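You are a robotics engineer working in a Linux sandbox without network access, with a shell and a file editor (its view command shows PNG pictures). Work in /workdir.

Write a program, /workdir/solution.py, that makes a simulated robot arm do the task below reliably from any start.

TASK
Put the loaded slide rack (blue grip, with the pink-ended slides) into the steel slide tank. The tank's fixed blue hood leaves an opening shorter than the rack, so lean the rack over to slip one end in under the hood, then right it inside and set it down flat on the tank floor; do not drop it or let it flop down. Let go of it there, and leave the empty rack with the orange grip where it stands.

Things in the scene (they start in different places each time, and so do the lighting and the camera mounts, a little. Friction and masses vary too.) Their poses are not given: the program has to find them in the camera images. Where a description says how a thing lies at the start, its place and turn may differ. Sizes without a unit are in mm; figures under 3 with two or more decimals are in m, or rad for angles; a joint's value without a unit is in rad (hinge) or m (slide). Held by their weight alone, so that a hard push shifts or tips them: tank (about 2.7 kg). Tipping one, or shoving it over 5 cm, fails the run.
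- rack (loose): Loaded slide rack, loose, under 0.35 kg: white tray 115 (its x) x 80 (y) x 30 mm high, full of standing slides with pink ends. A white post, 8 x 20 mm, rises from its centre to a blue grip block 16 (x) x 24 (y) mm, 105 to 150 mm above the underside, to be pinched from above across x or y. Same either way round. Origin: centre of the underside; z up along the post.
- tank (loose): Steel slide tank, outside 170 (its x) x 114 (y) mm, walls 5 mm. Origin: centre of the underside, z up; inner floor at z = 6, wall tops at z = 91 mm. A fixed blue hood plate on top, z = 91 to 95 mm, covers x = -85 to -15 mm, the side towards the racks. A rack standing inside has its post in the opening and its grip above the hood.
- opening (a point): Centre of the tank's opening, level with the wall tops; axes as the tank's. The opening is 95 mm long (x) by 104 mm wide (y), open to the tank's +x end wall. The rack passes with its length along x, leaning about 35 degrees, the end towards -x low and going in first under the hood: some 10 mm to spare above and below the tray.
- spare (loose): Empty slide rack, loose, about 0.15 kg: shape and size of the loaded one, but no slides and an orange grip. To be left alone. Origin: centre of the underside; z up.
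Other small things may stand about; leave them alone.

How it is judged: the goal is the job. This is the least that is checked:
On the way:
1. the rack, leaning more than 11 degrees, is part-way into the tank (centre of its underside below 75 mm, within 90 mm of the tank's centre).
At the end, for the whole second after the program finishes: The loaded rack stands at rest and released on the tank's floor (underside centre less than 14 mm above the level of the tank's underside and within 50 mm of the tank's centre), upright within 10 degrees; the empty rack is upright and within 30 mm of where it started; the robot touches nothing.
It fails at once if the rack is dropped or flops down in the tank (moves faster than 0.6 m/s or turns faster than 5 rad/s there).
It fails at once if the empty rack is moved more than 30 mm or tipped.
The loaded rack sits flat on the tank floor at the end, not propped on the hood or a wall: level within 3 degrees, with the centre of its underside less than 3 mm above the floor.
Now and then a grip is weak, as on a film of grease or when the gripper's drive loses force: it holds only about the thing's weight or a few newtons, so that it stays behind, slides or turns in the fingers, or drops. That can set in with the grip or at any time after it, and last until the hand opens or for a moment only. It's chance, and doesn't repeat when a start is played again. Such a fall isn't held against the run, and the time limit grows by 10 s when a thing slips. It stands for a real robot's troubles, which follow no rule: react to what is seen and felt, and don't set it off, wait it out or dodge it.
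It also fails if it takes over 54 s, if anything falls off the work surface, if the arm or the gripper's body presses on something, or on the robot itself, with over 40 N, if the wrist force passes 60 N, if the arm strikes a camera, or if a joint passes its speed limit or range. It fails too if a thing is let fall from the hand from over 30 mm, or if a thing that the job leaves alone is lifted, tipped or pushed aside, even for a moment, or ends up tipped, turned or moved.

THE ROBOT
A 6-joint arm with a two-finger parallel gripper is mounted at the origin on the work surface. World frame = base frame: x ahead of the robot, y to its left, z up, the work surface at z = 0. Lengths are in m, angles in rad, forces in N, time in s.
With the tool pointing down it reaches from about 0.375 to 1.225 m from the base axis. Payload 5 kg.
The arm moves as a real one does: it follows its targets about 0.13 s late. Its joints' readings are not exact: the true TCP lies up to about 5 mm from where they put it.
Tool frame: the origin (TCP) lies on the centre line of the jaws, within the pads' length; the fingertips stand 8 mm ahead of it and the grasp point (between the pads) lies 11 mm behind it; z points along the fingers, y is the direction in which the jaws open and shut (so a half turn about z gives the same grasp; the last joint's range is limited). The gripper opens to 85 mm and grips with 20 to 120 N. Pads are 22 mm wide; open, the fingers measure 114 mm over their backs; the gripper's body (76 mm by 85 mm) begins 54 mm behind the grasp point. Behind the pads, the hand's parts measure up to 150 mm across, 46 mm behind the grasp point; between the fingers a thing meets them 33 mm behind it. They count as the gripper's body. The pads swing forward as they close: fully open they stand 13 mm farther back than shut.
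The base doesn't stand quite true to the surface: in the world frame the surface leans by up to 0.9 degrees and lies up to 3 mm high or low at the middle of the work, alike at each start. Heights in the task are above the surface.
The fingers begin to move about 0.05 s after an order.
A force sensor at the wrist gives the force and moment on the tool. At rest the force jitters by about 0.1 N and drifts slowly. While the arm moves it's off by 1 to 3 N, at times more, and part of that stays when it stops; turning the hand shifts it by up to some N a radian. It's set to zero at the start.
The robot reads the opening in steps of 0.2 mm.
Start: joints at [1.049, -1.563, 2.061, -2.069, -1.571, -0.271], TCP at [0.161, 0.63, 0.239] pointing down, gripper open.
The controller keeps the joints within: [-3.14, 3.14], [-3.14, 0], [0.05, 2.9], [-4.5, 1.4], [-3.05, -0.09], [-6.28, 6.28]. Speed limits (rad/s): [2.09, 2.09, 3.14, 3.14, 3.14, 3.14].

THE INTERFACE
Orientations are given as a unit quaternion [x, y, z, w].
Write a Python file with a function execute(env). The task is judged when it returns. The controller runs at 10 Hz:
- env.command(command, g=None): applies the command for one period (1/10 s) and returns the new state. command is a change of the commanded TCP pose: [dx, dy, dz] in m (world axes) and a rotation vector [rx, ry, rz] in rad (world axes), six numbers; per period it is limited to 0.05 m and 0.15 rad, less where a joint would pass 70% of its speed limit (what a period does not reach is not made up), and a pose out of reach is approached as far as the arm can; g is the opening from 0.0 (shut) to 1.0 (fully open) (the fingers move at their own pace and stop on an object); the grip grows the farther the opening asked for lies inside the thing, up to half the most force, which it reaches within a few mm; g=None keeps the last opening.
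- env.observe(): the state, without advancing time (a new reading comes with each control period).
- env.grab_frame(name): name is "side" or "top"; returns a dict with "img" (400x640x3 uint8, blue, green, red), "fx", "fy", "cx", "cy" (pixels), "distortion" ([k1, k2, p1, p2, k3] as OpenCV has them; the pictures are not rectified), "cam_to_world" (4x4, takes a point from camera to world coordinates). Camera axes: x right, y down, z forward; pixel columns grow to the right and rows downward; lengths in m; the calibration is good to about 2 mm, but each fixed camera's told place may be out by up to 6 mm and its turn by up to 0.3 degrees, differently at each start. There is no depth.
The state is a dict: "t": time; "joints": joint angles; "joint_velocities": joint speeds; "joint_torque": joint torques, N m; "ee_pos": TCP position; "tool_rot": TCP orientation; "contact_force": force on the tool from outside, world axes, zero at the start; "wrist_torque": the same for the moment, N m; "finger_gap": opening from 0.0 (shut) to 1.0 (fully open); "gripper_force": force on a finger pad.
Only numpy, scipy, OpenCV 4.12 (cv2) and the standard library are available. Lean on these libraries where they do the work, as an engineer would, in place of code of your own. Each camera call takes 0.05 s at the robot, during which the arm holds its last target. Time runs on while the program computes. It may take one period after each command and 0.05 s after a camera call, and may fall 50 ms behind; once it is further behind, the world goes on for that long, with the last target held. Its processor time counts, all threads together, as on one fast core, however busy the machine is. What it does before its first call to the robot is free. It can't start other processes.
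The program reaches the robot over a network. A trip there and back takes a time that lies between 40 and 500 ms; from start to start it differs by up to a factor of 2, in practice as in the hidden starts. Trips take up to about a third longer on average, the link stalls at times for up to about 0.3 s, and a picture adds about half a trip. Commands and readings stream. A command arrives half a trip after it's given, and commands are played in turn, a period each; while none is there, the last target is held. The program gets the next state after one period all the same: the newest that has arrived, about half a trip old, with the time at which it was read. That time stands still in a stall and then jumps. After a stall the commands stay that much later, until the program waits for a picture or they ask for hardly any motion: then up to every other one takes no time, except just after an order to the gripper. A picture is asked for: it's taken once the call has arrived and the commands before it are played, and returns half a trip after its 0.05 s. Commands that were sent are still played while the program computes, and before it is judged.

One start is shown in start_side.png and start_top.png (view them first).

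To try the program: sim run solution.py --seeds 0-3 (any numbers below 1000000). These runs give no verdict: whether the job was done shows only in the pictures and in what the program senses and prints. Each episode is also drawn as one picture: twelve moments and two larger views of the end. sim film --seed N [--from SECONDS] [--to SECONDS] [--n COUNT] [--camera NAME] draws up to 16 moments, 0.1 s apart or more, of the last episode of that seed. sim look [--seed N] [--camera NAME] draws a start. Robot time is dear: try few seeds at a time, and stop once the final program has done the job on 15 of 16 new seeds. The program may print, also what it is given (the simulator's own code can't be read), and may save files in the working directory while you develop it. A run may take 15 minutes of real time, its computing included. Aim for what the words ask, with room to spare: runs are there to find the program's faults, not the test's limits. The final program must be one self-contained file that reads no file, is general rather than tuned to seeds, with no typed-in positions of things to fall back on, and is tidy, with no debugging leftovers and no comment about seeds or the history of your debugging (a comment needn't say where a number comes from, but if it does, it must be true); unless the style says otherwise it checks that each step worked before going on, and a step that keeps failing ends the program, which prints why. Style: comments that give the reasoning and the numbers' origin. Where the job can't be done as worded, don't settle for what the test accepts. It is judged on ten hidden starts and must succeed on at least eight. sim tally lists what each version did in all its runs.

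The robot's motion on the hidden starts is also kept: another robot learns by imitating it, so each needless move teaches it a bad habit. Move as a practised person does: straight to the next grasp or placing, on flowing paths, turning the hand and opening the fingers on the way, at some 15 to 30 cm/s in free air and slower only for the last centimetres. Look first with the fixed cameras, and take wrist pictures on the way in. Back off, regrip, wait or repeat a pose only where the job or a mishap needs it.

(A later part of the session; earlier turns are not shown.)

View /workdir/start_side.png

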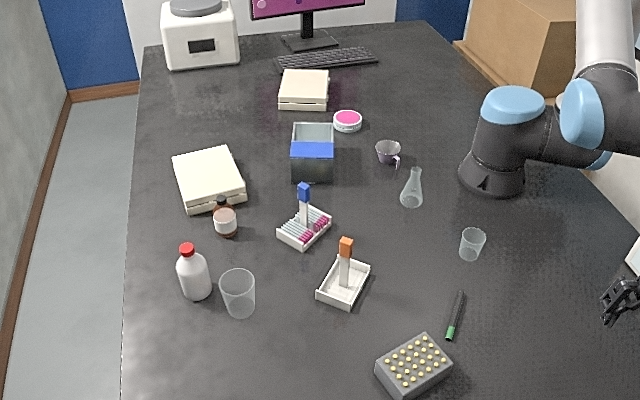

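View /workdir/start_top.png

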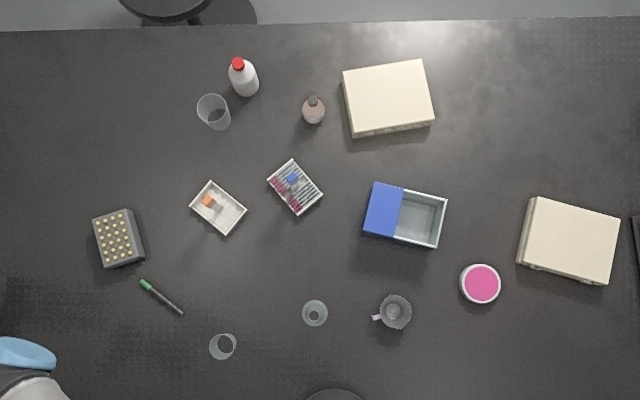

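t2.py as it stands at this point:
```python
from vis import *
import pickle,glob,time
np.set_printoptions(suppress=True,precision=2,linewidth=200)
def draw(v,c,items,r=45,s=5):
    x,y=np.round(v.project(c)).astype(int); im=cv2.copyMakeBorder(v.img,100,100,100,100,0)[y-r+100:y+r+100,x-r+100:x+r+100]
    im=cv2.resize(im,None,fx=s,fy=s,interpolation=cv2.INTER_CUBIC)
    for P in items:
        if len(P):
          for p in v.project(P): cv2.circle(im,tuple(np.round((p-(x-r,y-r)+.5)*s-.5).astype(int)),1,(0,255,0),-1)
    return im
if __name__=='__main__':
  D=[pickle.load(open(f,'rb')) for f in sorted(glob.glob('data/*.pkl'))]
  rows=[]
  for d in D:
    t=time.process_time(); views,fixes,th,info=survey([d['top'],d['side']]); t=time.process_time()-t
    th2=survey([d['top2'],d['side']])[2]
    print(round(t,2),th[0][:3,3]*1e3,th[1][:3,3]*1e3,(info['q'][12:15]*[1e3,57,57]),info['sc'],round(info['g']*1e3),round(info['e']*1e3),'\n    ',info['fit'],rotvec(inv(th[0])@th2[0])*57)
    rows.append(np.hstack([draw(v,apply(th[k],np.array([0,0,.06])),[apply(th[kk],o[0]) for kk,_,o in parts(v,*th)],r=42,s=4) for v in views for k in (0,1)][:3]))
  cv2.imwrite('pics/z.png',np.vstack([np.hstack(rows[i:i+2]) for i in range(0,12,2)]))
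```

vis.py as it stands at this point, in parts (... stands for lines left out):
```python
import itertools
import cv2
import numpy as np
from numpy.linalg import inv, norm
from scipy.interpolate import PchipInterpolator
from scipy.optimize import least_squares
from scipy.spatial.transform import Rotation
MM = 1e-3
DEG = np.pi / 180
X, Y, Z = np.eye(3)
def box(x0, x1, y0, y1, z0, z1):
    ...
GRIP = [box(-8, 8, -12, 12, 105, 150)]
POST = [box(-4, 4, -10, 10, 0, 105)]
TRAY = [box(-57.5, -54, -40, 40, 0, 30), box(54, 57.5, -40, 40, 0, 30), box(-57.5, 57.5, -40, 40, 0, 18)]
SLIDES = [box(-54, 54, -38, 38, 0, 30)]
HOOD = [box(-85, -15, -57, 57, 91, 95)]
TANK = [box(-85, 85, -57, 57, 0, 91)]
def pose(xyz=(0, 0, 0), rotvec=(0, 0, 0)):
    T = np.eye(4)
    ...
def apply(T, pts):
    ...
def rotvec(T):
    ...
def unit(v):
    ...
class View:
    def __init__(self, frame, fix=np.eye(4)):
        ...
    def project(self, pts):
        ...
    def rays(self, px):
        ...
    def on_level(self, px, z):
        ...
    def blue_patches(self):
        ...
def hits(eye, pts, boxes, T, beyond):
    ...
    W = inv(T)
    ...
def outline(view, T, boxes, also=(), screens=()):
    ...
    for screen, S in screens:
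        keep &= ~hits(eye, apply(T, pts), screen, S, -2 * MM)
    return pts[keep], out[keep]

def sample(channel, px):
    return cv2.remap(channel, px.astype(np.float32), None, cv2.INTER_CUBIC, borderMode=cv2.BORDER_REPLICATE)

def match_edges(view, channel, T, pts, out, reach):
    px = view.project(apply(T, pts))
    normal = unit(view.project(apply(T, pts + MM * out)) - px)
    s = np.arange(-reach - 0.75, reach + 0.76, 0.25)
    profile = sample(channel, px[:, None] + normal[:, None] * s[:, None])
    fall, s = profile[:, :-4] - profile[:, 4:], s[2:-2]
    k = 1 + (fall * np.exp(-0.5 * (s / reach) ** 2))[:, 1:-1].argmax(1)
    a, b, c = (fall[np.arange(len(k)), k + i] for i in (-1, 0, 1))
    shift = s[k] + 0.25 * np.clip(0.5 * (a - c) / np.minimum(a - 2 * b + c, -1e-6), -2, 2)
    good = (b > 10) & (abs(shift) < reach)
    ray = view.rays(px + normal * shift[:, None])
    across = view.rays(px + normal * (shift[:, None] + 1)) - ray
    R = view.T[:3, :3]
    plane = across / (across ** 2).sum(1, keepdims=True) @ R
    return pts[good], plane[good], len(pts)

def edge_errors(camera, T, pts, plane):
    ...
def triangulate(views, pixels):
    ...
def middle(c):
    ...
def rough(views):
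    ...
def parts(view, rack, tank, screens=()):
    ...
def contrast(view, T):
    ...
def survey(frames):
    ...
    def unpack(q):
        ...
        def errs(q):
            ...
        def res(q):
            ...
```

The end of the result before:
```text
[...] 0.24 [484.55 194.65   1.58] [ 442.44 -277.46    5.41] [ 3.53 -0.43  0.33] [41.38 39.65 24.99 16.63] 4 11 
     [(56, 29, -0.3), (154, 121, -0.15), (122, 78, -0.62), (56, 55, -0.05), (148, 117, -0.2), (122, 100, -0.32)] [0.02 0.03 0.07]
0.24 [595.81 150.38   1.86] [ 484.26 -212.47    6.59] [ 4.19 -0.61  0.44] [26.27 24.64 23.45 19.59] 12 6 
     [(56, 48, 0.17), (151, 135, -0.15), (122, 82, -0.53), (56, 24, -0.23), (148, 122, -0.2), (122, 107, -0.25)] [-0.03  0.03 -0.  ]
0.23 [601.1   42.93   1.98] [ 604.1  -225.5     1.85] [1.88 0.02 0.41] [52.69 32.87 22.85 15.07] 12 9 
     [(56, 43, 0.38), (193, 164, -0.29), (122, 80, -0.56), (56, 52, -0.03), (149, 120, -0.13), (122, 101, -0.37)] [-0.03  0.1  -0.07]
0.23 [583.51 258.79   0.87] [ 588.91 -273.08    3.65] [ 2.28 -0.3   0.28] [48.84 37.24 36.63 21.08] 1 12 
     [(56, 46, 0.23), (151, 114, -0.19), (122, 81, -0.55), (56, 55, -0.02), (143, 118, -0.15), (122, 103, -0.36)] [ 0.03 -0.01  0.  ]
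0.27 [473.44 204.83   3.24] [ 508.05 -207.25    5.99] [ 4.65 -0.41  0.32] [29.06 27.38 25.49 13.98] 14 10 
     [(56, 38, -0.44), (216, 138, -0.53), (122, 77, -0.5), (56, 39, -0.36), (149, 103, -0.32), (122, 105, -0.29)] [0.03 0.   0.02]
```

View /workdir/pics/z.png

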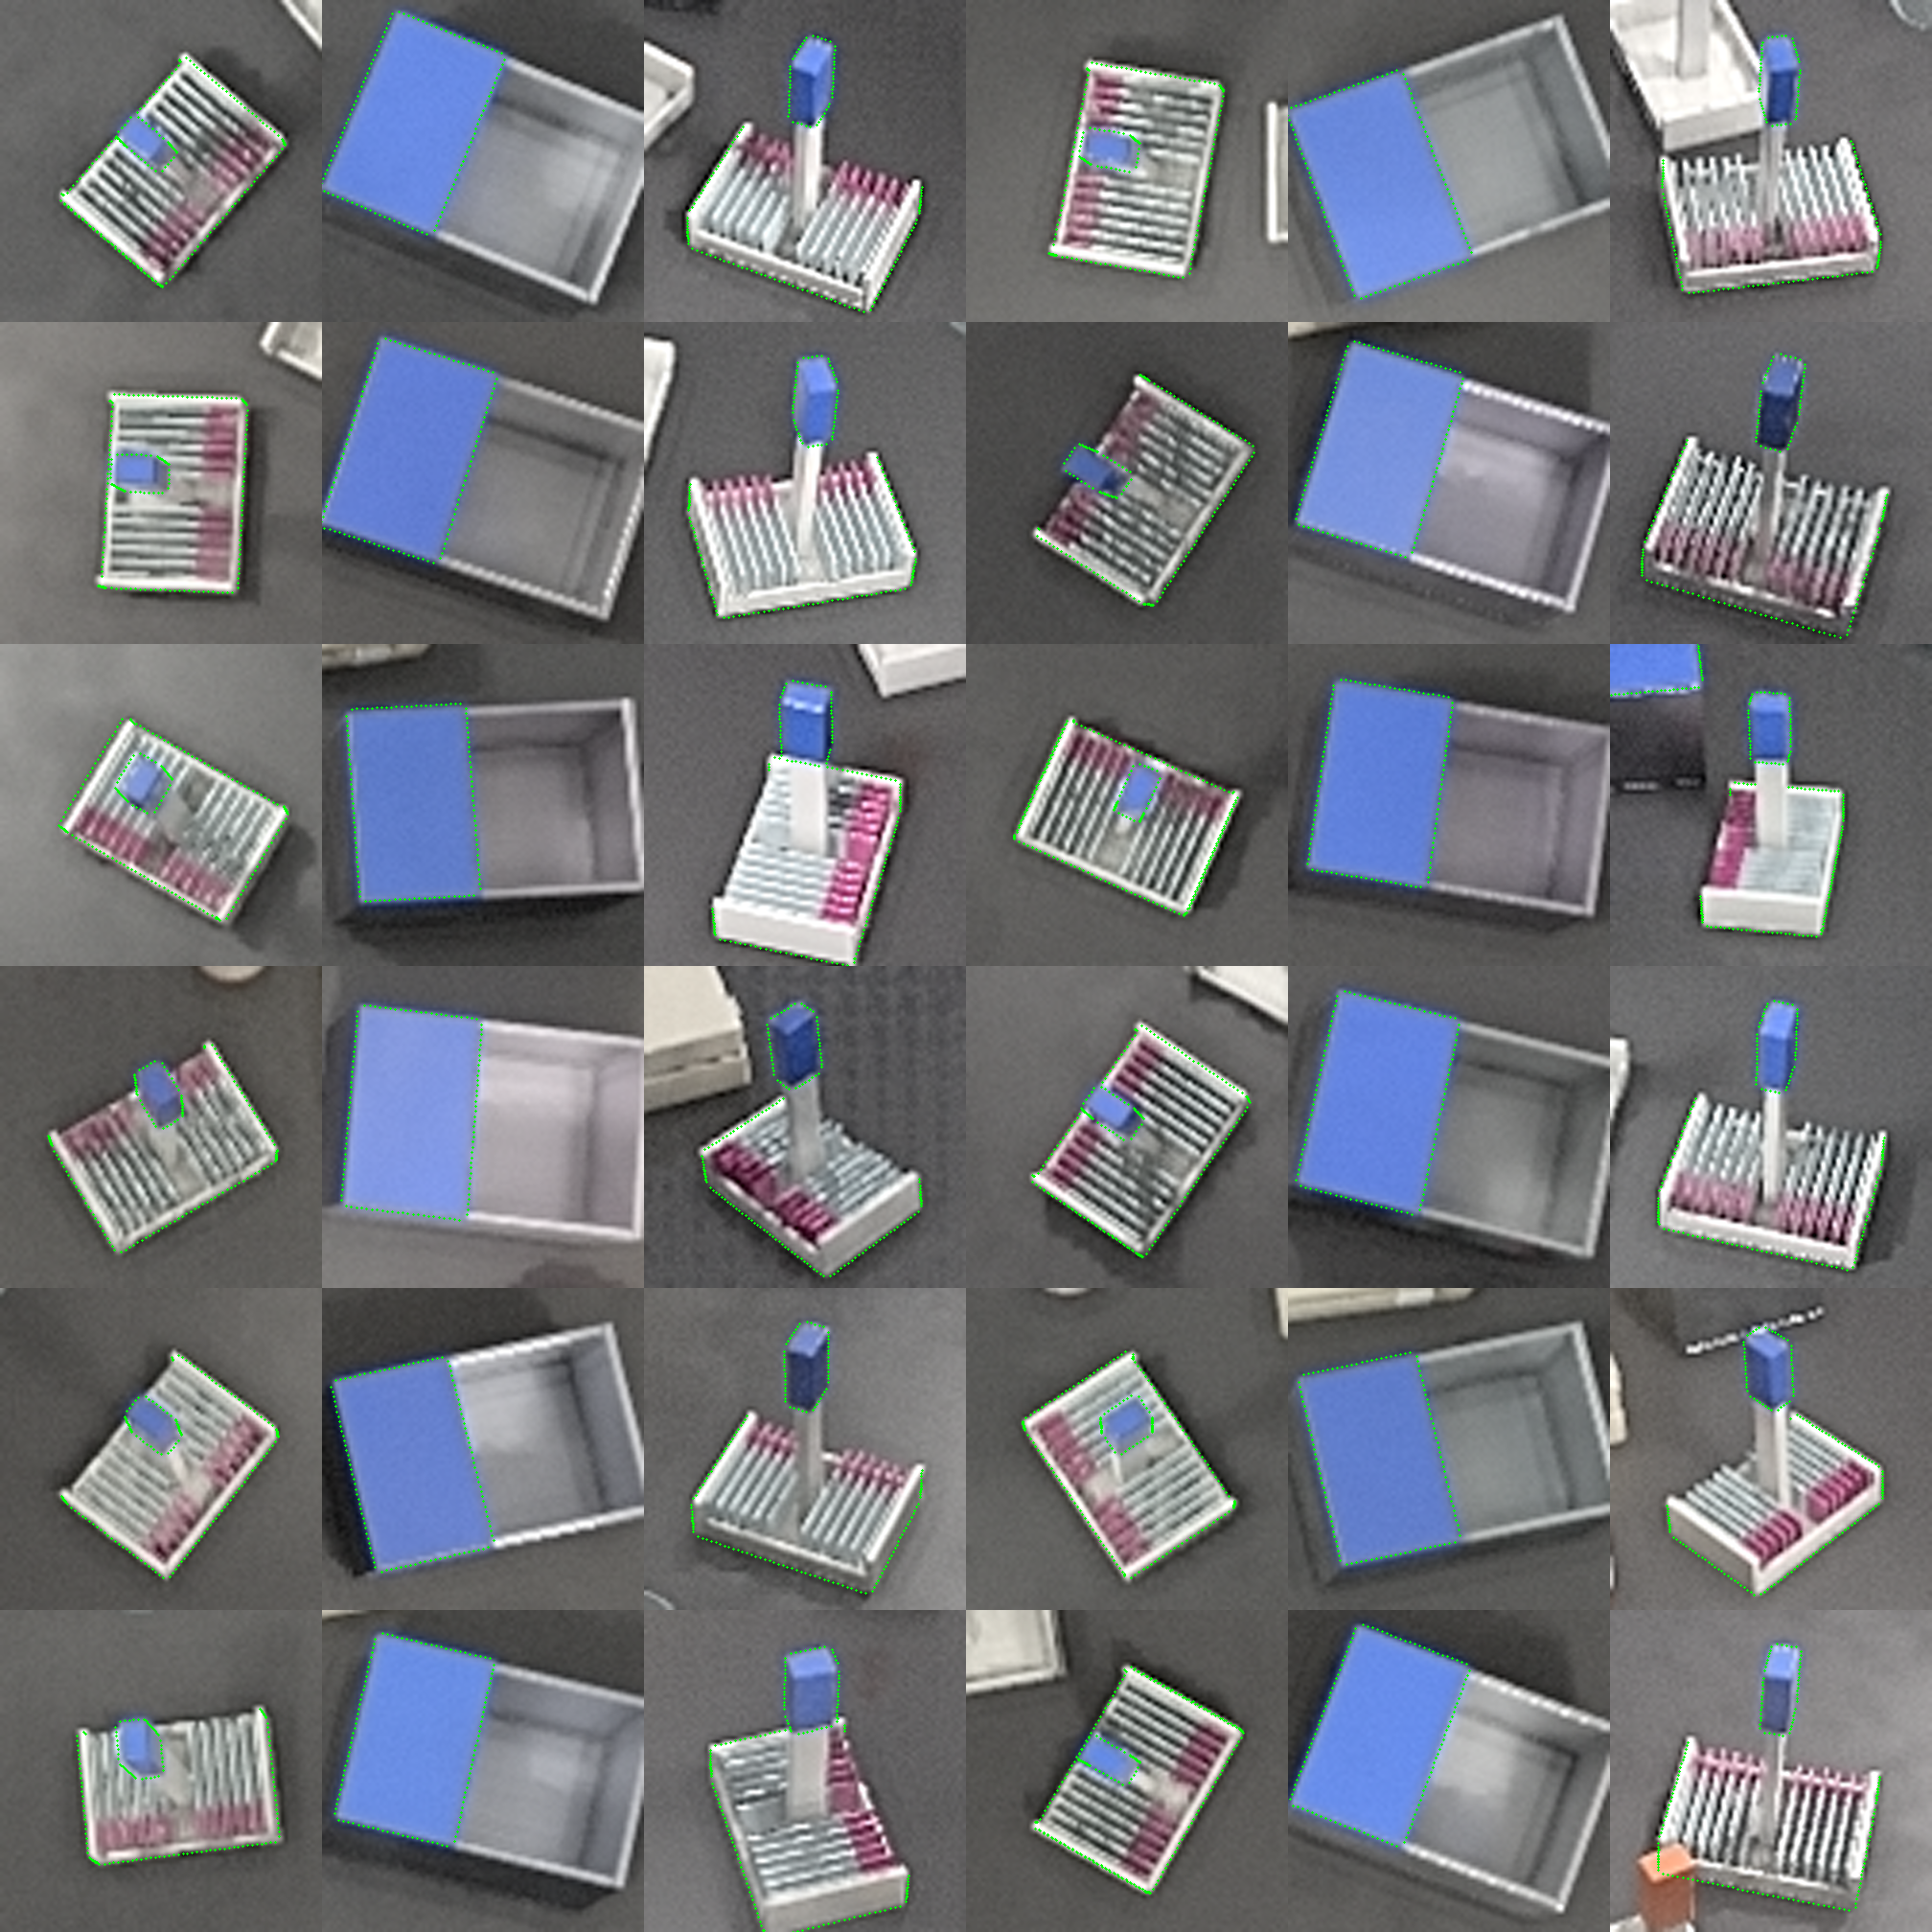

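```bash
cd /workdir; mkdir -p logs; python3 - <<'E'
s=open('vis.py').read()
s=s.replace("def match_edges(view, channel, T, pts, out, reach):","def match_edges(view, channel, T, pts, out, reach):\n    bloom = 0.25 if channel is view.light else 0.5 if pts[:,0].min()<-.06 else 0.1")
s=s.replace("    ray = view.rays(px + normal","    shift -= bloom\n    ray = view.rays(px + normal")
open('vis.py','w').write(s)
E
OMP_NUM_THREADS=1 python3 t2.py | grep -v '^  ' | cut -c1-90
cat > mot.py <<'E'

import pickle, os
HOLD = np.eye(4); HOLD[:3,:3]=np.c_[Y,X,-Z]; HOLD[2,3]=.117
FLIP = pose(rotvec=Z*np.pi)
LOG=[]
def tool_pose(s): 
    T=np.eye(4); T[:3,:3]=Rotation.from_quat(s['tool_rot']).as_matrix(); T[:3,3]=s['ee_pos']; return T
def glide(poses, speeds):
    ref = poses[-1].copy(); ref[:3,3]=0
    q = np.array([np.r_[T[:3,3], 0.15*rotvec(inv(ref)@T)] for T in poses])
    knots = np.r_[0, np.cumsum(norm(np.diff(q,axis=0),axis=1)+1e-6)]
    curve = PchipInterpolator(knots,q)
    u = np.linspace(0,knots[-1],300)
    d = np.diff(curve(u),axis=0); ds = norm(d,axis=1)+1e-9
    cap = np.interp(u,knots,speeds)
    cap[1:] = np.minimum(cap[1:], 1.1*.15*ds/(norm(d[:,3:],axis=1)+1e-12))
    cap[0]=cap[-1]=0
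    s=np.r_[0,np.cumsum(ds)]
    v=np.sqrt((cap**2+2*.5*abs(s[:,None]-s)).min(1))
    t=np.r_[0,np.cumsum(2*ds/(v[1:]+v[:-1]))]
    n=int(np.ceil(t[-1]/.1))
    return [pose(p[:3])@ref@pose(rotvec=p[3:]/.15) for p in curve(np.interp(np.linspace(0,t[-1],n+1)[1:],t,u))]
def execute(env):
    s=env.observe(); cur=[tool_pose(s)]; pics=[]
    def step(T,g=None,tag=''):
        s=env.command(np.r_[T[:3,3]-cur[0][:3,3],rotvec(T@inv(cur[0]))],g); cur[0]=T; LOG.append((tag,T,s)); return s
    def look(tag):
        for _ in range(3): step(cur[0],None,'w')
        pics.append((tag,[env.grab_frame(n) for n in ('top','side')],env.observe()))
    fr=[env.grab_frame(n) for n in ('top','side')]; pics.append(('start',fr,s))
    views,fixes,(rack,tank),info=survey(fr)
    G=min((rack@F@HOLD for F in (np.eye(4),FLIP)),key=lambda T:norm(rotvec(inv(T)@cur[0])))
    back=unit((cur[0][:3,3]-G[:3,3])*[1,1,0])
    for T in glide([cur[0],pose(Z*.085+back*.05)@G,pose(Z*.045)@G,G],[.28,.25,.12,.06]): step(T,.55,'app')
    step(G,None,'w')
    for i in range(8): step(G,0,'close')
    rack=min((rack@F for F in (np.eye(4),FLIP)),key=lambda T:norm(rotvec(inv(T)@tank)))
    H=inv(rack)@G
    P=lambda x,z,a: tank@pose((x*MM,0,z*MM),-Y*a*DEG)
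    for T in glide([rack,pose(Z*.175)@rack],[.1,.25]): step(T@H,None,'lift')
    look('lift')
    for T in glide([cur[0]@inv(H),P(40,175,0)],[.25,.25]): step(T@H,None,'carry')
    look('up')
    for T in glide([cur[0]@inv(H),P(64,140,37)],[.25,.25]): step(T@H,None,'lean')
    look('lean')
    W=[(64,140,37),(64,106,37),(58,92,37),(44,81,37),(30.5,70.8,37),(22,65.3,32),(16.75,60,24),(12.75,55.5,16),(9.25,50,8),(6,38,0),(6,14,0)]
    for T in glide([P(*w) for w in W],[.07]*len(W)):
        s=step(T@H,None,'ins')
        if norm(s['contact_force'])>15: break
    else:
        f0=s['contact_force'][2]
        for i in range(25):
            s=step(pose(-Z*MM*.7)@cur[0],None,'down')
            if s['contact_force'][2]-f0>6: break
        for i in range(5): step(cur[0],None,'w')
        for i in range(6): step(cur[0],.55,'open')
        for T in glide([cur[0],pose(Z*.07)@cur[0]],[.1,.2]): step(T,None,'out')
    look('end')
    pickle.dump(dict(log=LOG,pics=pics,rack=rack,tank=tank,H=H,fixes=fixes),open('/workdir/logs/%03d.pkl'%len(os.listdir('/workdir/logs')),'wb'))
E
cat vis.py mot.py > try1.py; sim run try1.py --seeds 0-1
cat > show.py <<'E'
import pickle,sys,numpy as np
from scipy.spatial.transform import Rotation as R
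np.set_printoptions(suppress=True,precision=1,linewidth=200,floatmode='fixed',sign=' ')
d=pickle.load(open(sys.argv[1],'rb'))
for tag,T,s in d['log']:
    print(f"{s['t']:5.2f} {tag:6}",T[:3,3]*1e3,(s['ee_pos']-T[:3,3])*1e3,'F',s['contact_force'],'M',s['wrist_torque']*100,f"gap {s['finger_gap']*85:.1f} gf {s['gripper_force']:.1f}")
E
python3 show.py logs/000.pkl
```

```text
0.24 [498.17 186.23   2.75] [ 522.92 -110.25    2.11] [2.42 0.09 0.36] [27.46 21.97 19.64 
0.23 [443.64 198.22   0.74] [ 481.57 -163.6     2.69] [ 1.68 -0.39  0.82] [41.92 38.59 27.
0.28 [458.18 213.62   2.11] [ 516.67 -130.21    2.55] [ 2.33 -0.11  0.19] [26.54 18.05 17.
0.26 [484.05 304.7   -0.17] [ 581.15 -206.17    2.32] [ 1.06 -0.3   0.1 ] [42.73 42.34 25.
0.25 [593.54 208.63   0.75] [ 605.06 -285.66    2.55] [ 1.66 -0.21  0.18] [46.54 30.87 21.
0.23 [491.59 -47.33   3.22] [ 554.49 -244.83    3.  ] [ 3.11 -0.05  0.35] [52.61 34.92 25.
0.22 [662.41  57.28   0.83] [ 449.61 -295.69    4.43] [ 2.64 -0.41  0.29] [45.8  42.73 29.
0.21 [484.81 193.23   0.54] [ 441.93 -280.55    3.51] [ 2.04 -0.33  0.36] [41.38 39.65 24.
0.25 [596.09 148.69   0.4 ] [ 483.66 -215.72    4.65] [ 2.47 -0.55  0.37] [26.27 24.64 23.
0.23 [601.03  40.92   0.92] [ 603.75 -228.35   -0.39] [0.22 0.27 0.41] [52.69 32.87 22.85 
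0.2 [583.81 257.96  -0.22] [ 589.55 -276.06    1.36] [ 0.58 -0.17  0.19] [48.84 37.24 36.6
0.27 [473.58 204.21   2.26] [ 508.85 -208.86    3.96] [ 3.13 -0.25  0.21] [29.06 27.38 25.
seed 0: ran (18.67 s, 0.09 s of it while the program computed)
  peaks (forces smoothed over 0.04 s; joint_speed as a share of its limit): {'wrist_N': 21.74, 'joint_speed': 0.32}
seed 1: ran (19.14 s, 0.16 s of it while the program computed)
  peaks (forces smoothed over 0.04 s; joint_speed as a share of its limit): {'wrist_N': 19.99, 'joint_speed': 0.42}
seed 0 drawn, picture: /workdir/pics/film_14_0.png
seed 1 drawn, picture: /workdir/pics/film_14_1.png
2 run
 0.44 app    [ 162.8  627.7  239.3] [-1.5  1.9  0.0] F [-0.2  0.1  0.1] M [ 1.9  1.7  0.8] gap 85.1 gf 0.0
 0.54 app    [ 167.2  621.9  239.3] [-5.3  7.0  0.0] F [-0.5  0.5 -0.5] M [ 4.5  4.1 -1.2] gap 73.9 gf 0.0
 0.64 app    [ 174.5  612.3  239.3] [-10.2  13.4   0.0] F [-0.6  1.2  0.1] M [ 9.3  7.6 -0.2] gap 60.0 gf 0.0
 0.74 app    [ 184.8  598.8  239.2] [-15.3  20.3   0.1] F [-1.5  0.4 -0.2] M [ 8.6  6.6 -0.4] gap 47.0 gf 0.0
 0.84 app    [ 198.1  581.4  239.0] [-20.5  27.2   0.2] F [-0.6  0.2  0.1] M [ 8.1  6.7 -0.8] gap 46.8 gf 0.0
 0.94 app    [ 213.9  560.5  238.7] [-25.4  33.8   0.5] F [-0.9 -0.2 -0.7] M [ 8.7  7.1  0.6] gap 46.8 gf 0.0
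 1.04 app    [ 230.2  539.1  238.3] [-27.8  37.1   0.8] F [ 0.2  1.0  0.5] M [ 5.6  3.0  0.0] gap 46.8 gf 0.0
 1.14 app    [ 246.4  517.8  237.7] [-28.4  38.0   1.1] F [ 0.4  0.8  0.2] M [ 1.6 -1.4 -0.1] gap 46.8 gf 0.0
 1.24 app    [ 262.5  496.6  236.9] [-28.4  38.0   1.4] F [-0.3  0.7 -0.2] M [ 1.2 -1.6 -0.3] gap 46.8 gf 0.0
 1.34 app    [ 278.6  475.5  236.0] [-28.3  37.9   1.6] F [-0.1  0.5 -1.3] M [-1.2 -2.6 -0.3] gap 46.8 gf 0.0
 1.44 app    [ 294.6  454.5  234.9] [-28.2  37.7   1.9] F [ 0.6 -1.1 -0.2] M [ 0.4 -2.6 -0.3] gap 46.8 gf 0.0
 1.54 app    [ 310.5  433.6  233.6] [-28.1  37.6   2.3] F [ 0.2  0.9 -0.1] M [ 0.8 -2.7 -0.1] gap 46.8 gf 0.0
 1.64 app    [ 326.3  412.8  232.0] [-28.0  37.4   2.6] F [ 1.1 -0.0  1.6] M [-2.3 -4.3 -0.1] gap 46.8 gf 0.0
 1.74 app    [ 342.1  392.1  230.3] [-27.8  37.3   3.0] F [ 1.0  0.2  0.2] M [-1.7 -5.2 -2.3] gap 46.8 gf 0.0
 1.84 app    [ 357.8  371.5  228.3] [-27.6  37.1   3.5] F [ 1.1 -0.2 -0.3] M [-0.7 -4.9  0.2] gap 46.8 gf 0.0
 1.94 app    [ 373.4  351.0  226.0] [-27.5  36.9   3.9] F [ 2.1 -0.4 -0.3] M [-0.6 -4.5 -1.0] gap 46.8 gf 0.0
 2.04 app    [ 388.9  330.7  223.4] [-27.4  36.7   4.4] F [ 1.9 -0.0 -0.2] M [-2.5 -5.5  0.2] gap 46.8 gf 0.0
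 2.14 app    [ 404.2  310.4  220.6] [-27.2  36.5   4.8] F [ 0.1  0.5  0.2] M [-1.9 -4.3 -0.2] gap 46.8 gf 0.0
 2.24 app    [ 419.5  290.3  217.4] [-27.0  36.3   5.4] F [ 1.3 -0.9  0.2] M [-1.9 -5.0  0.4] gap 46.8 gf 0.0
 2.34 app    [ 434.7  270.4  213.9] [-26.9  36.1   6.0] F [ 1.4  0.4 -0.0] M [-2.3 -6.7  0.2] gap 46.8 gf 0.0
 2.44 app    [ 449.8  250.6  210.1] [-26.7  35.8   6.5] F [ 1.0  0.5 -0.9] M [-1.5 -5.6 -0.5] gap 46.8 gf 0.0
 2.54 app    [ 464.7  231.0  205.9] [-26.5  35.5   7.2] F [-0.4 -0.6  0.3] M [-1.9 -5.9 -0.1] gap 46.8 gf 0.0
 2.64 app    [ 478.3  213.1  199.2] [-25.0  33.6  10.0] F [ 1.1 -0.6 -0.2] M [-3.3 -6.1 -1.9] gap 46.8 gf 0.0
 2.74 app    [ 488.5  199.7  189.0] [-20.8  28.1  15.2] F [ 1.8  0.3 -1.0] M [-8.5 -7.1 -1.1] gap 46.8 gf 0.0
 2.84 app    [ 495.8  190.2  177.4] [-15.5  21.2  19.0] F [ 1.4 -1.1  0.5] M [-11.4 -11.0  -0.2] gap 46.8 gf 0.0
 2.94 app    [ 498.9  186.0  165.1] [-9.2 12.6 21.2] F [ 2.3 -0.5 -0.0] M [-12.0 -11.8  -1.7] gap 46.8 gf 0.0
 3.03 app    [ 498.9  186.0  154.0] [-3.4  5.0 21.6] F [ 1.9 -1.5  1.1] M [-10.6 -12.0   0.3] gap 46.8 gf 0.0
 3.14 app    [ 498.9  186.0  144.4] [-0.6  1.0 18.5] F [ 1.4 -0.8 -0.1] M [-10.0 -12.3  -0.3] gap 46.8 gf 0.0
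 3.24 app    [ 498.9  186.0  136.0] [-0.1  0.2 16.2] F [ 1.5 -0.8  0.1] M [-4.6 -5.1 -1.7] gap 46.8 gf 0.0
 3.34 app    [ 498.9  186.0  128.6] [-0.0  0.0 14.2] F [ 1.2 -1.0 -0.4] M [-2.8 -5.1  1.2] gap 46.8 gf 0.0
 3.44 app    [ 498.9  186.0  122.2] [  0.0   0.0  12.4] F [ 1.0 -0.4  0.2] M [-2.3 -5.9  0.0] gap 46.8 gf 0.0
 3.54 app    [ 498.9  186.0  119.8] [-0.0  0.0  7.7] F [ 1.4 -0.5 -1.0] M [-3.9 -5.4 -2.2] gap 46.8 gf 0.0
 3.63 w      [ 498.9  186.0  119.8] [-0.1  0.0  3.0] F [ 0.7 -0.6 -1.1] M [-3.1 -7.2 -0.4] gap 46.8 gf 0.0
 3.74 close  [ 498.9  186.0  119.8] [-0.1  0.0  0.5] F [ 1.0 -0.5 -0.3] M [-1.3 -5.9 -0.3] gap 46.8 gf 0.0
 3.84 close  [ 498.9  186.0  119.8] [-0.0  0.0  0.1] F [ 1.1 -0.5 -0.3] M [-2.1 -6.2 -2.1] gap 34.8 gf 0.0
 3.94 close  [ 498.9  186.0  119.8] [-0.0  0.0  0.0] F [ 3.9 -3.9  2.1] M [-88.5 -80.7   2.3] gap 19.9 gf 1.4
 4.04 close  [ 498.9  186.0  119.8] [ 0.4  0.1  0.4] F [ 0.5  0.4  5.0] M [-4.4  1.3 -0.0] gap 15.2 gf 59.4
 4.14 close  [ 498.9  186.0  119.8] [ 0.3  0.1  0.3] F [ 0.3  0.4  5.1] M [-1.0 -0.9 -1.9] gap 15.2 gf 59.4
 4.24 close  [ 498.9  186.0  119.8] [ 0.3  0.1  0.4] F [ 0.3  0.4  5.3] M [-1.9  0.8 -1.5] gap 15.2 gf 59.4
 4.34 close  [ 498.9  186.0  119.8] [ 0.3  0.1  0.4] F [ 0.4  0.5  5.2] M [-2.4  0.0 -1.5] gap 15.2 gf 59.4
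 4.44 close  [ 498.9  186.0  119.8] [ 0.3  0.1  0.4] F [ 0.4  0.4  5.2] M [-2.6 -1.1 -1.1] gap 15.2 gf 59.4
 4.54 lift   [ 498.9  186.0  121.9] [ 0.3  0.1 -1.8] F [ 0.5  0.5  4.7] M [-3.1 -4.3 -1.8] gap 15.2 gf 59.4
 4.64 lift   [ 498.9  186.0  128.5] [-0.1  0.0 -7.9] F [ 1.2 -0.3 -2.2] M [-1.6 -5.0 -1.2] gap 15.2 gf 58.6
 4.74 lift   [ 498.9  186.0  138.7] [ -0.2  -0.0 -14.7] F [ 1.2 -0.7 -2.1] M [-2.5 -6.3  0.1] gap 15.2 gf 58.6
 4.84 lift   [ 498.9  186.0  150.0] [ -0.2   0.0 -18.7] F [ 1.0 -0.6 -2.2] M [-2.1 -5.6  0.5] gap 15.2 gf 58.6
 4.94 lift   [ 498.9  186.0  162.3] [ -0.1  -0.0 -21.0] F [ 1.7 -0.3 -1.4] M [-1.0 -7.1 -1.0] gap 15.2 gf 58.6
 5.04 lift   [ 498.9  186.0  175.6] [ -0.1   0.0 -22.9] F [ 1.0 -0.8 -2.3] M [-3.1 -7.0 -0.9] gap 15.2 gf 58.6
 5.14 lift   [ 498.9  186.0  190.0] [ -0.0   0.0 -24.8] F [-0.2 -1.0 -3.4] M [-3.7 -6.3  0.6] gap 15.2 gf 58.6
 5.24 lift   [ 498.9  186.0  205.6] [  0.0   0.0 -26.8] F [ 1.5 -1.3 -1.6] M [-2.7 -6.3 -0.4] gap 15.2 gf 58.6
 5.34 lift   [ 498.9  186.0  222.5] [  0.0   0.0 -29.1] F [ 1.1 -0.4 -1.8] M [-3.1 -6.3 -1.2] gap 15.2 gf 58.6
 5.44 lift   [ 498.9  186.0  240.8] [ -0.0   0.1 -31.5] F [ 0.9 -0.4 -1.6] M [-4.3 -6.2 -1.3] gap 15.2 gf 58.6
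 5.54 lift   [ 498.9  186.0  259.8] [  0.1   0.0 -33.3] F [ 1.0 -0.2 -1.1] M [-4.0 -7.5 -3.1] gap 15.2 gf 58.6
 5.64 lift   [ 498.9  186.0  275.1] [  0.1   0.1 -30.3] F [ 0.2 -0.5 -1.7] M [-3.1 -4.3 -0.5] gap 15.2 gf 58.6
 5.74 lift   [ 498.9  186.0  286.0] [  0.2   0.1 -23.7] F [ 1.5 -1.0 -0.5] M [-3.1 -4.3 -1.1] gap 15.2 gf 58.6
 5.84 lift   [ 498.9  186.0  292.6] [  0.2   0.0 -16.0] F [ 1.5 -0.9 -1.5] M [-3.0 -4.8 -1.4] gap 15.2 gf 58.6
 5.94 lift   [ 498.9  186.0  294.8] [ 0.1  0.0 -8.3] F [ 1.6 -0.4 -0.8] M [-2.6 -4.8 -0.1] gap 15.2 gf 58.6
 6.04 w      [ 498.9  186.0  294.8] [ 0.1  0.1 -2.6] F [ 1.4 -0.4 -1.0] M [-2.0 -5.7 -1.2] gap 15.2 gf 58.6
 6.14 w      [ 498.9  186.0  294.8] [ 0.0  0.1 -0.5] F [ 1.0 -0.3 -1.5] M [-2.5 -5.9 -1.9] gap 15.2 gf 58.6
 6.24 w      [ 498.9  186.0  294.8] [-0.0  0.0 -0.2] F [ 1.0 -0.2 -1.8] M [-4.0 -5.8 -1.9] gap 15.2 gf 58.6
 6.62 carry  [ 499.0  184.0  294.7] [-0.2  2.1 -0.1] F [ 1.1 -0.1 -1.8] M [-0.1 -4.9 -1.4] gap 15.2 gf 58.6
 6.72 carry  [ 499.2  177.9  294.7] [-0.4  7.4 -0.1] F [ 1.3 -0.1 -1.6] M [ 5.3 -7.0 -1.6] gap 15.2 gf 58.6
 6.82 carry  [ 499.5  167.6  294.7] [-0.6 14.3 -0.1] F [ 1.2  0.1 -1.9] M [ 7.3 -3.5 -1.2] gap 15.2 gf 58.6
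 6.92 carry  [ 500.0  153.3  294.7] [-0.8 21.5 -0.1] F [ 0.3  0.4 -1.0] M [ 7.4 -6.7 -0.9] gap 15.2 gf 58.6
 7.02 carry  [ 500.5  134.9  294.7] [-1.0 28.7 -0.1] F [ 1.1  0.1 -1.3] M [ 8.5 -5.9 -1.6] gap 15.2 gf 58.6
 7.12 carry  [ 501.2  113.9  294.6] [-1.0 34.6 -0.0] F [ 0.9  0.6 -1.0] M [ 7.4 -6.7 -1.0] gap 15.2 gf 58.6
 7.22 carry  [ 501.9   92.9  294.6] [-1.0 36.9 -0.0] F [ 1.2  0.3 -1.8] M [ 2.8 -7.8 -0.9] gap 15.2 gf 58.6
 7.32 carry  [ 502.6   71.8  294.5] [-1.0 37.5 -0.1] F [ 2.2 -0.3 -1.5] M [-4.1 -8.8  0.2] gap 15.2 gf 58.6
 7.42 carry  [ 503.2   50.7  294.5] [-1.0 37.6 -0.1] F [ 0.9 -0.7 -1.2] M [-6.2 -8.3 -1.8] gap 15.2 gf 58.6
 7.52 carry  [ 503.9   29.7  294.5] [-1.0 37.6 -0.0] F [ 2.1 -1.3 -1.7] M [-6.9 -9.4 -1.9] gap 15.2 gf 58.6
 7.61 carry  [ 504.6    8.6  294.4] [-1.0 39.4 -0.0] F [ 1.9 -1.5 -2.4] M [-6.2 -9.2 -1.0] gap 15.2 gf 58.6
 7.72 carry  [505.2 -12.4 294.4] [-1.0 37.7 -0.0] F [ 1.9 -1.1 -2.0] M [ -8.1 -11.6  -4.0] gap 15.2 gf 58.6
 7.82 carry  [505.9 -33.5 294.4] [-1.0 37.7 -0.0] F [ 2.5 -1.0 -2.0] M [ -9.0 -10.7  -1.0] gap 15.2 gf 58.6
 7.92 carry  [506.6 -54.5 294.3] [-1.0 37.7 -0.0] F [ 1.9 -0.3 -0.6] M [-9.0 -9.5 -1.4] gap 15.2 gf 58.6
 8.02 carry  [507.3 -75.6 294.3] [-1.0 37.7 -0.0] F [ 1.8 -3.2 -2.1] M [ -9.1 -10.5  -2.8] gap 15.2 gf 58.6
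 8.12 carry  [507.9 -96.6 294.2] [-1.0 37.7 -0.1] F [ 1.7 -2.3 -1.2] M [-12.3 -10.5  -1.4] gap 15.2 gf 58.6
 8.22 carry  [ 508.5 -115.0  294.2] [-0.9 35.0 -0.0] F [ 1.5 -2.4 -1.3] M [-16.1  -9.0  -3.5] gap 15.2 gf 58.6
 8.32 carry  [ 509.0 -129.3  294.2] [-0.8 29.4 -0.1] F [ 2.0 -4.1 -1.5] M [-20.2 -10.8  -3.6] gap 15.2 gf 58.6
 8.42 carry  [ 509.3 -139.5  294.2] [-0.6 22.4 -0.0] F [ 1.8 -4.1 -1.2] M [-23.6  -9.0  -2.5] gap 15.2 gf 58.6
 8.52 carry  [ 509.5 -145.7  294.1] [-0.4 15.1 -0.1] F [ 1.6 -3.3 -1.6] M [-26.4  -8.9  -4.0] gap 15.2 gf 58.6
 8.62 carry  [ 509.6 -147.7  294.1] [-0.3  7.9 -0.1] F [ 2.3 -5.1 -2.1] M [-25.5  -8.5  -4.7] gap 15.2 gf 58.6
 8.72 w      [ 509.6 -147.7  294.1] [-0.1  2.6 -0.1] F [ 2.3 -4.2 -1.1] M [-23.3  -9.7  -4.1] gap 15.2 gf 58.6
 8.82 w      [ 509.6 -147.7  294.1] [-0.1  0.6 -0.2] F [ 2.1 -3.7 -2.0] M [-18.8  -8.0  -2.8] gap 15.2 gf 58.6
 8.92 w      [ 509.6 -147.7  294.1] [-0.1  0.2 -0.2] F [ 2.1 -3.6 -1.6] M [-16.4  -8.5  -2.8] gap 15.2 gf 58.6
 9.29 lean   [ 510.0 -146.7  293.4] [-0.5 -0.9  0.6] F [ 2.1 -3.7 -1.8] M [-18.7  -7.2  -4.0] gap 15.2 gf 58.6
 9.39 lean   [ 511.2 -143.7  291.0] [-1.5 -3.6  2.7] F [ 1.5 -4.2 -1.4] M [-22.2  -4.7  -3.6] gap 15.2 gf 58.6
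 9.45 lean   [ 513.2 -138.6  286.6] [-3.3 -7.9  6.6] F [ 1.9 -4.3 -1.1] M [-19.8  -7.6  -3.8] gap 15.2 gf 58.6
 9.59 lean   [ 516.0 -131.7  279.5] [ -4.4 -10.6   9.9] F [ 3.1 -3.8 -1.0] M [  7.2 -20.8  -0.6] gap 15.2 gf 58.6
 9.69 lean   [ 519.0 -124.4  270.6] [ -5.4 -12.9  14.0] F [ 2.3 -4.6 -1.2] M [  9.5 -20.7  -2.5] gap 15.2 gf 58.6
 9.79 lean   [ 521.7 -117.5  260.5] [ -5.6 -13.4  16.8] F [ 1.6 -3.6 -1.1] M [ 35.8 -32.8  -0.6] gap 15.2 gf 58.6
 9.89 lean   [ 524.1 -111.6  250.2] [ -5.3 -12.2  18.0] F [ 1.1 -3.7 -1.8] M [ 64.4 -42.4  -0.5] gap 15.2 gf 58.6
 9.99 lean   [ 525.7 -107.7  242.2] [-4.2 -9.5 16.0] F [ 1.4 -2.1 -2.4] M [ 90.8 -54.5   2.4] gap 15.2 gf 58.7
10.09 lean   [ 526.6 -105.4  237.2] [-3.0 -6.1 11.6] F [ 2.8 -3.3 -2.0] M [117.4 -62.7   2.4] gap 15.2 gf 58.7
10.19 lean   [ 526.8 -104.7  235.5] [-1.6 -3.0  6.1] F [ 2.0 -2.3 -2.0] M [130.7 -71.0   2.1] gap 15.2 gf 58.7
10.29 w      [ 526.8 -104.7  235.5] [-0.7 -0.8  1.7] F [ 2.2 -3.7 -2.1] M [140.1 -72.6   3.9] gap 15.2 gf 58.7
10.39 w      [ 526.8 -104.7  235.5] [-0.3  0.0  0.1] F [ 2.1 -3.5 -2.3] M [139.9 -71.6   3.2] gap 15.2 gf 58.7
10.49 w      [ 526.8 -104.7  235.5] [-0.1  0.1 -0.1] F [ 2.1 -3.9 -1.8] M [136.9 -71.0   3.5] gap 15.2 gf 58.7
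10.88 ins    [ 526.8 -104.7  233.1] [-0.1  0.1  2.2] F [ 2.0 -3.7 -1.5] M [134.2 -68.7   2.2] gap 15.2 gf 58.7
10.97 ins    [ 526.7 -104.7  226.7] [ 0.1  0.1  7.8] F [ 2.1 -4.0 -1.3] M [132.7 -66.4   2.3] gap 15.2 gf 58.7
11.07 ins    [ 526.7 -104.7  219.9] [  0.2   0.1  11.1] F [ 2.0 -3.8 -1.7] M [131.9 -68.8   2.7] gap 15.2 gf 58.7
11.18 ins    [ 526.6 -104.7  213.0] [  0.1   0.0  12.0] F [ 1.3 -3.6 -1.9] M [134.3 -68.9   4.1] gap 15.2 gf 58.7
11.28 ins    [ 526.6 -104.7  206.1] [  0.0   0.0  12.1] F [ 1.6 -3.8 -1.3] M [134.4 -69.9   1.7] gap 15.2 gf 58.7
11.38 ins    [ 526.7 -104.4  199.3] [-0.1 -0.1 12.1] F [ 2.0 -4.3 -1.7] M [135.4 -70.8   3.0] gap 15.2 gf 58.7
11.47 ins    [ 527.6 -102.2  192.9] [-1.0 -2.3 11.7] F [ 2.1 -4.1 -2.8] M [132.1 -70.9   3.3] gap 15.2 gf 58.7
11.57 ins    [528.9 -98.8 187.1] [-2.0 -4.7 10.7] F [ 2.0 -4.1 -1.6] M [133.7 -69.2   1.2] gap 15.2 gf 58.7
11.68 ins    [530.8 -94.1 182.5] [-2.9 -7.0  9.2] F [ 1.9 -4.6 -1.4] M [132.8 -70.3   3.4] gap 15.2 gf 58.7
11.78 ins    [533.0 -88.8 178.6] [-3.6 -8.6  7.6] F [ 1.9 -4.4 -1.5] M [134.4 -68.8   3.9] gap 15.2 gf 58.7
11.88 ins    [535.0 -83.7 174.5] [-3.8 -9.0  7.1] F [ 1.6 -4.4 -2.0] M [135.0 -71.7   3.8] gap 15.2 gf 58.7
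11.97 ins    [537.1 -78.7 170.3] [-3.8 -9.0  7.3] F [ 2.3 -4.3 -1.9] M [133.6 -70.7   3.9] gap 15.2 gf 58.7
12.07 ins    [539.2 -73.6 166.3] [-3.8 -9.0  7.2] F [ 2.3 -3.6 -1.9] M [135.2 -69.5   3.0] gap 15.2 gf 58.7
12.18 ins    [539.9 -71.8 165.4] [-2.4 -5.7  4.0] F [ 2.6 -3.4 -2.3] M [142.6 -74.7   4.4] gap 15.2 gf 58.7
12.27 ins    [539.5 -72.8 166.2] [-0.7 -1.2  0.3] F [ 2.0 -3.1 -2.4] M [143.4 -72.9   4.3] gap 15.2 gf 58.7
12.38 ins    [538.8 -74.5 166.9] [ 0.5  1.9 -1.3] F [ 2.1 -3.2 -2.3] M [135.0 -71.0   0.9] gap 15.2 gf 58.7
12.47 ins    [537.8 -76.9 167.7] [ 1.2  3.6 -1.5] F [ 1.7 -3.2 -1.4] M [121.9 -64.3   1.6] gap 15.2 gf 58.7
12.57 ins    [536.6 -79.8 168.5] [ 1.7  4.7 -1.6] F [ 2.2 -3.0 -1.8] M [112.3 -61.5   2.5] gap 15.2 gf 58.7
12.68 ins    [535.4 -82.8 169.1] [ 1.9  5.2 -1.5] F [ 1.9 -3.9 -2.0] M [103.0 -57.3   2.1] gap 15.2 gf 58.7
12.78 ins    [534.1 -86.0 169.6] [ 2.0  5.6 -1.3] F [ 2.1 -3.4 -2.1] M [ 92.9 -54.3   2.5] gap 15.2 gf 58.6
12.88 ins    [532.7 -89.3 170.0] [ 2.2  5.9 -1.0] F [ 1.8 -3.5 -1.6] M [ 81.0 -49.0   0.8] gap 15.2 gf 58.6
12.97 ins    [531.3 -92.8 170.0] [ 2.3  6.2 -0.6] F [ 2.6 -4.0 -1.3] M [ 71.2 -44.5  -0.6] gap 15.2 gf 58.6
13.07 ins    [529.8 -96.4 169.8] [ 2.3  6.3 -0.1] F [ 2.7 -3.4 -1.7] M [ 61.9 -41.8  -1.6] gap 15.2 gf 58.6
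13.18 ins    [ 528.3 -100.0  169.3] [ 2.4  6.5  0.4] F [ 2.1 -3.5 -1.3] M [ 50.0 -35.3  -0.6] gap 15.2 gf 58.6
13.28 ins    [ 526.8 -103.6  168.1] [ 2.5  6.5  1.3] F [ 1.8 -3.3 -2.4] M [ 38.9 -32.9  -1.8] gap 15.2 gf 58.6
13.38 ins    [ 525.3 -107.3  166.5] [ 2.5  6.6  2.2] F [ 2.2 -3.1 -1.9] M [ 28.5 -27.0  -0.0] gap 15.2 gf 58.6
13.47 ins    [ 523.8 -110.9  164.4] [ 2.5  6.6  3.0] F [ 1.6 -3.3 -1.2] M [ 19.1 -21.9  -2.0] gap 15.2 gf 58.6
13.57 ins    [ 522.3 -114.4  161.4] [ 2.5  6.4  4.3] F [ 2.1 -3.7 -1.9] M [  8.4 -17.5  -4.4] gap 15.2 gf 58.6
13.68 ins    [ 521.6 -116.0  155.7] [ 1.7  4.5  7.8] F [ 2.2 -3.8 -1.2] M [ -6.5 -10.4  -3.6] gap 15.2 gf 58.6
13.78 ins    [ 521.6 -116.0  148.8] [  0.6   1.6  10.7] F [ 1.7 -4.5 -0.8] M [-17.4  -9.7  -4.0] gap 15.2 gf 58.6
13.88 ins    [ 521.6 -116.0  141.9] [  0.1   0.3  11.9] F [ 1.5 -3.8 -1.6] M [-18.3  -7.9  -4.4] gap 15.2 gf 58.6
13.97 ins    [ 521.5 -116.0  135.5] [  0.0   0.0  11.6] F [ 1.3 -3.6 -0.4] M [-14.5  -8.2  -3.4] gap 15.2 gf 58.6
14.07 ins    [ 521.5 -116.0  133.1] [-0.0  0.1  7.4] F [ 2.4 -3.3 -1.2] M [-15.2 -11.2  -5.0] gap 15.2 gf 58.6
14.18 down   [ 521.5 -116.0  132.4] [-0.2  0.1  3.2] F [ 2.0 -3.3 -1.9] M [-14.4  -9.5  -2.4] gap 15.2 gf 58.6
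14.28 down   [ 521.5 -116.0  131.7] [-0.2  0.1  1.5] F [ 2.1 -3.8 -1.8] M [-15.7  -8.8  -3.2] gap 15.2 gf 58.6
14.38 down   [ 521.5 -116.0  131.0] [-0.1  0.1  1.2] F [ 2.2 -3.8 -1.5] M [-17.0  -9.2  -3.2] gap 15.2 gf 58.6
14.47 down   [ 521.5 -116.0  130.3] [-0.1  0.1  1.2] F [ 2.2 -3.7 -1.6] M [-13.8 -10.0  -3.7] gap 15.2 gf 58.6
14.57 down   [ 521.5 -116.0  129.6] [-0.1  0.1  1.1] F [ 2.1 -3.8 -1.5] M [-16.1  -9.5  -2.9] gap 15.2 gf 58.6
14.68 down   [ 521.5 -116.0  128.9] [-0.1  0.1  1.2] F [ 2.1 -3.7 -1.7] M [-14.5  -9.8  -4.9] gap 15.2 gf 58.6
14.78 down   [ 521.5 -116.0  128.2] [-0.1  0.1  1.1] F [ 1.8 -2.9  1.2] M [-4.5  0.2 -3.5] gap 15.2 gf 59.0
14.88 down   [ 521.5 -116.0  127.5] [ 0.3 -0.1  1.6] F [ 0.6 -1.4  9.9] M [ 11.2  43.1 -10.8] gap 15.2 gf 60.0
14.97 w      [ 521.5 -116.0  127.5] [ 0.6 -0.3  1.3] F [-0.6  0.4 18.1] M [ 29.5  78.2 -14.1] gap 15.2 gf 61.1
15.07 w      [ 521.5 -116.0  127.5] [ 0.9 -0.5  1.2] F [-1.0  0.6 20.9] M [ 28.6  92.5 -14.7] gap 15.2 gf 61.4
15.18 w      [ 521.5 -116.0  127.5] [ 1.0 -0.5  1.2] F [-1.1  0.6 21.1] M [ 27.0  94.5 -15.6] gap 15.2 gf 61.5
15.28 w      [ 521.5 -116.0  127.5] [ 1.0 -0.5  1.2] F [-1.1  0.5 21.2] M [ 27.5  96.8 -13.5] gap 15.2 gf 61.5
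15.38 w      [ 521.5 -116.0  127.5] [ 1.0 -0.5  1.3] F [-1.2  0.6 21.1] M [ 27.8  97.9 -15.4] gap 15.2 gf 61.5
15.47 open   [ 521.5 -116.0  127.5] [ 1.0 -0.5  1.3] F [-1.2  0.5 21.0] M [ 27.2  97.3 -15.7] gap 15.2 gf 61.5
15.57 open   [ 521.5 -116.0  127.5] [ 0.1  0.0  0.3] F [ 2.0 -3.9  0.0] M [-13.7  -7.4  -4.6] gap 27.4 gf 0.0
15.68 open   [ 521.5 -116.0  127.5] [-0.0  0.0  0.0] F [ 2.4 -3.7  0.1] M [-13.1 -10.3  -3.7] gap 42.1 gf 0.0
15.78 open   [ 521.5 -116.0  127.5] [-0.0  0.0 -0.0] F [ 2.3 -3.7 -0.1] M [-14.2  -9.5  -3.3] gap 46.8 gf 0.0
15.88 open   [ 521.5 -116.0  127.5] [-0.0  0.0  0.0] F [ 2.3 -3.7  0.1] M [-15.5  -9.7  -3.8] gap 46.8 gf 0.0
15.97 open   [ 521.5 -116.0  127.5] [ 0.0  0.0  0.0] F [ 2.2 -3.6  0.0] M [-15.0  -9.3  -3.1] gap 46.8 gf 0.0
16.07 out    [ 521.5 -116.0  129.9] [-0.0  0.0 -2.3] F [ 2.3 -3.7 -0.0] M [-13.7 -10.2  -4.8] gap 46.8 gf 0.0
16.18 out    [ 521.5 -116.0  136.9] [-0.1  0.0 -8.4] F [ 2.2 -3.7 -0.3] M [-13.4 -11.5  -2.8] gap 46.8 gf 0.0
16.27 out    [ 521.5 -116.0  148.1] [ -0.1   0.1 -16.0] F [ 2.3 -4.0 -0.7] M [-14.0 -10.3  -3.1] gap 46.8 gf 0.0
16.38 out    [ 521.5 -116.0  161.6] [ -0.1   0.1 -21.5] F [ 1.7 -4.3 -0.7] M [-14.8 -10.2  -2.7] gap 46.8 gf 0.0
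16.40 out    [ 521.5 -116.0  176.5] [ -0.1   0.1 -33.9] F [ 1.3 -4.2 -0.2] M [-13.4  -7.4  -3.3] gap 46.8 gf 0.0
16.57 out    [ 521.5 -116.0  188.2] [  0.0  -0.0 -23.2] F [ 1.7 -3.7 -0.2] M [-14.3  -7.2  -4.0] gap 46.8 gf 0.0
16.68 out    [ 521.5 -116.0  195.2] [  0.2  -0.1 -16.7] F [ 1.8 -3.0  0.8] M [-15.6  -9.1  -3.3] gap 46.8 gf 0.0
16.77 out    [ 521.5 -116.0  197.5] [ 0.2 -0.1 -9.3] F [ 1.7 -3.6  0.5] M [-14.7  -8.9  -3.5] gap 46.8 gf 0.0
16.88 w      [ 521.5 -116.0  197.5] [ 0.2 -0.1 -2.6] F [ 2.4 -3.7  0.7] M [-14.7  -9.2  -3.7] gap 46.8 gf 0.0
16.98 w      [ 521.5 -116.0  197.5] [ 0.2 -0.1 -0.4] F [ 2.0 -3.8  0.2] M [-13.8  -8.8  -3.2] gap 46.8 gf 0.0
17.07 w      [ 521.5 -116.0  197.5] [ 0.1  0.0 -0.0] F [ 2.2 -3.7  0.0] M [-14.9  -9.5  -4.6] gap 46.8 gf 0.0
```

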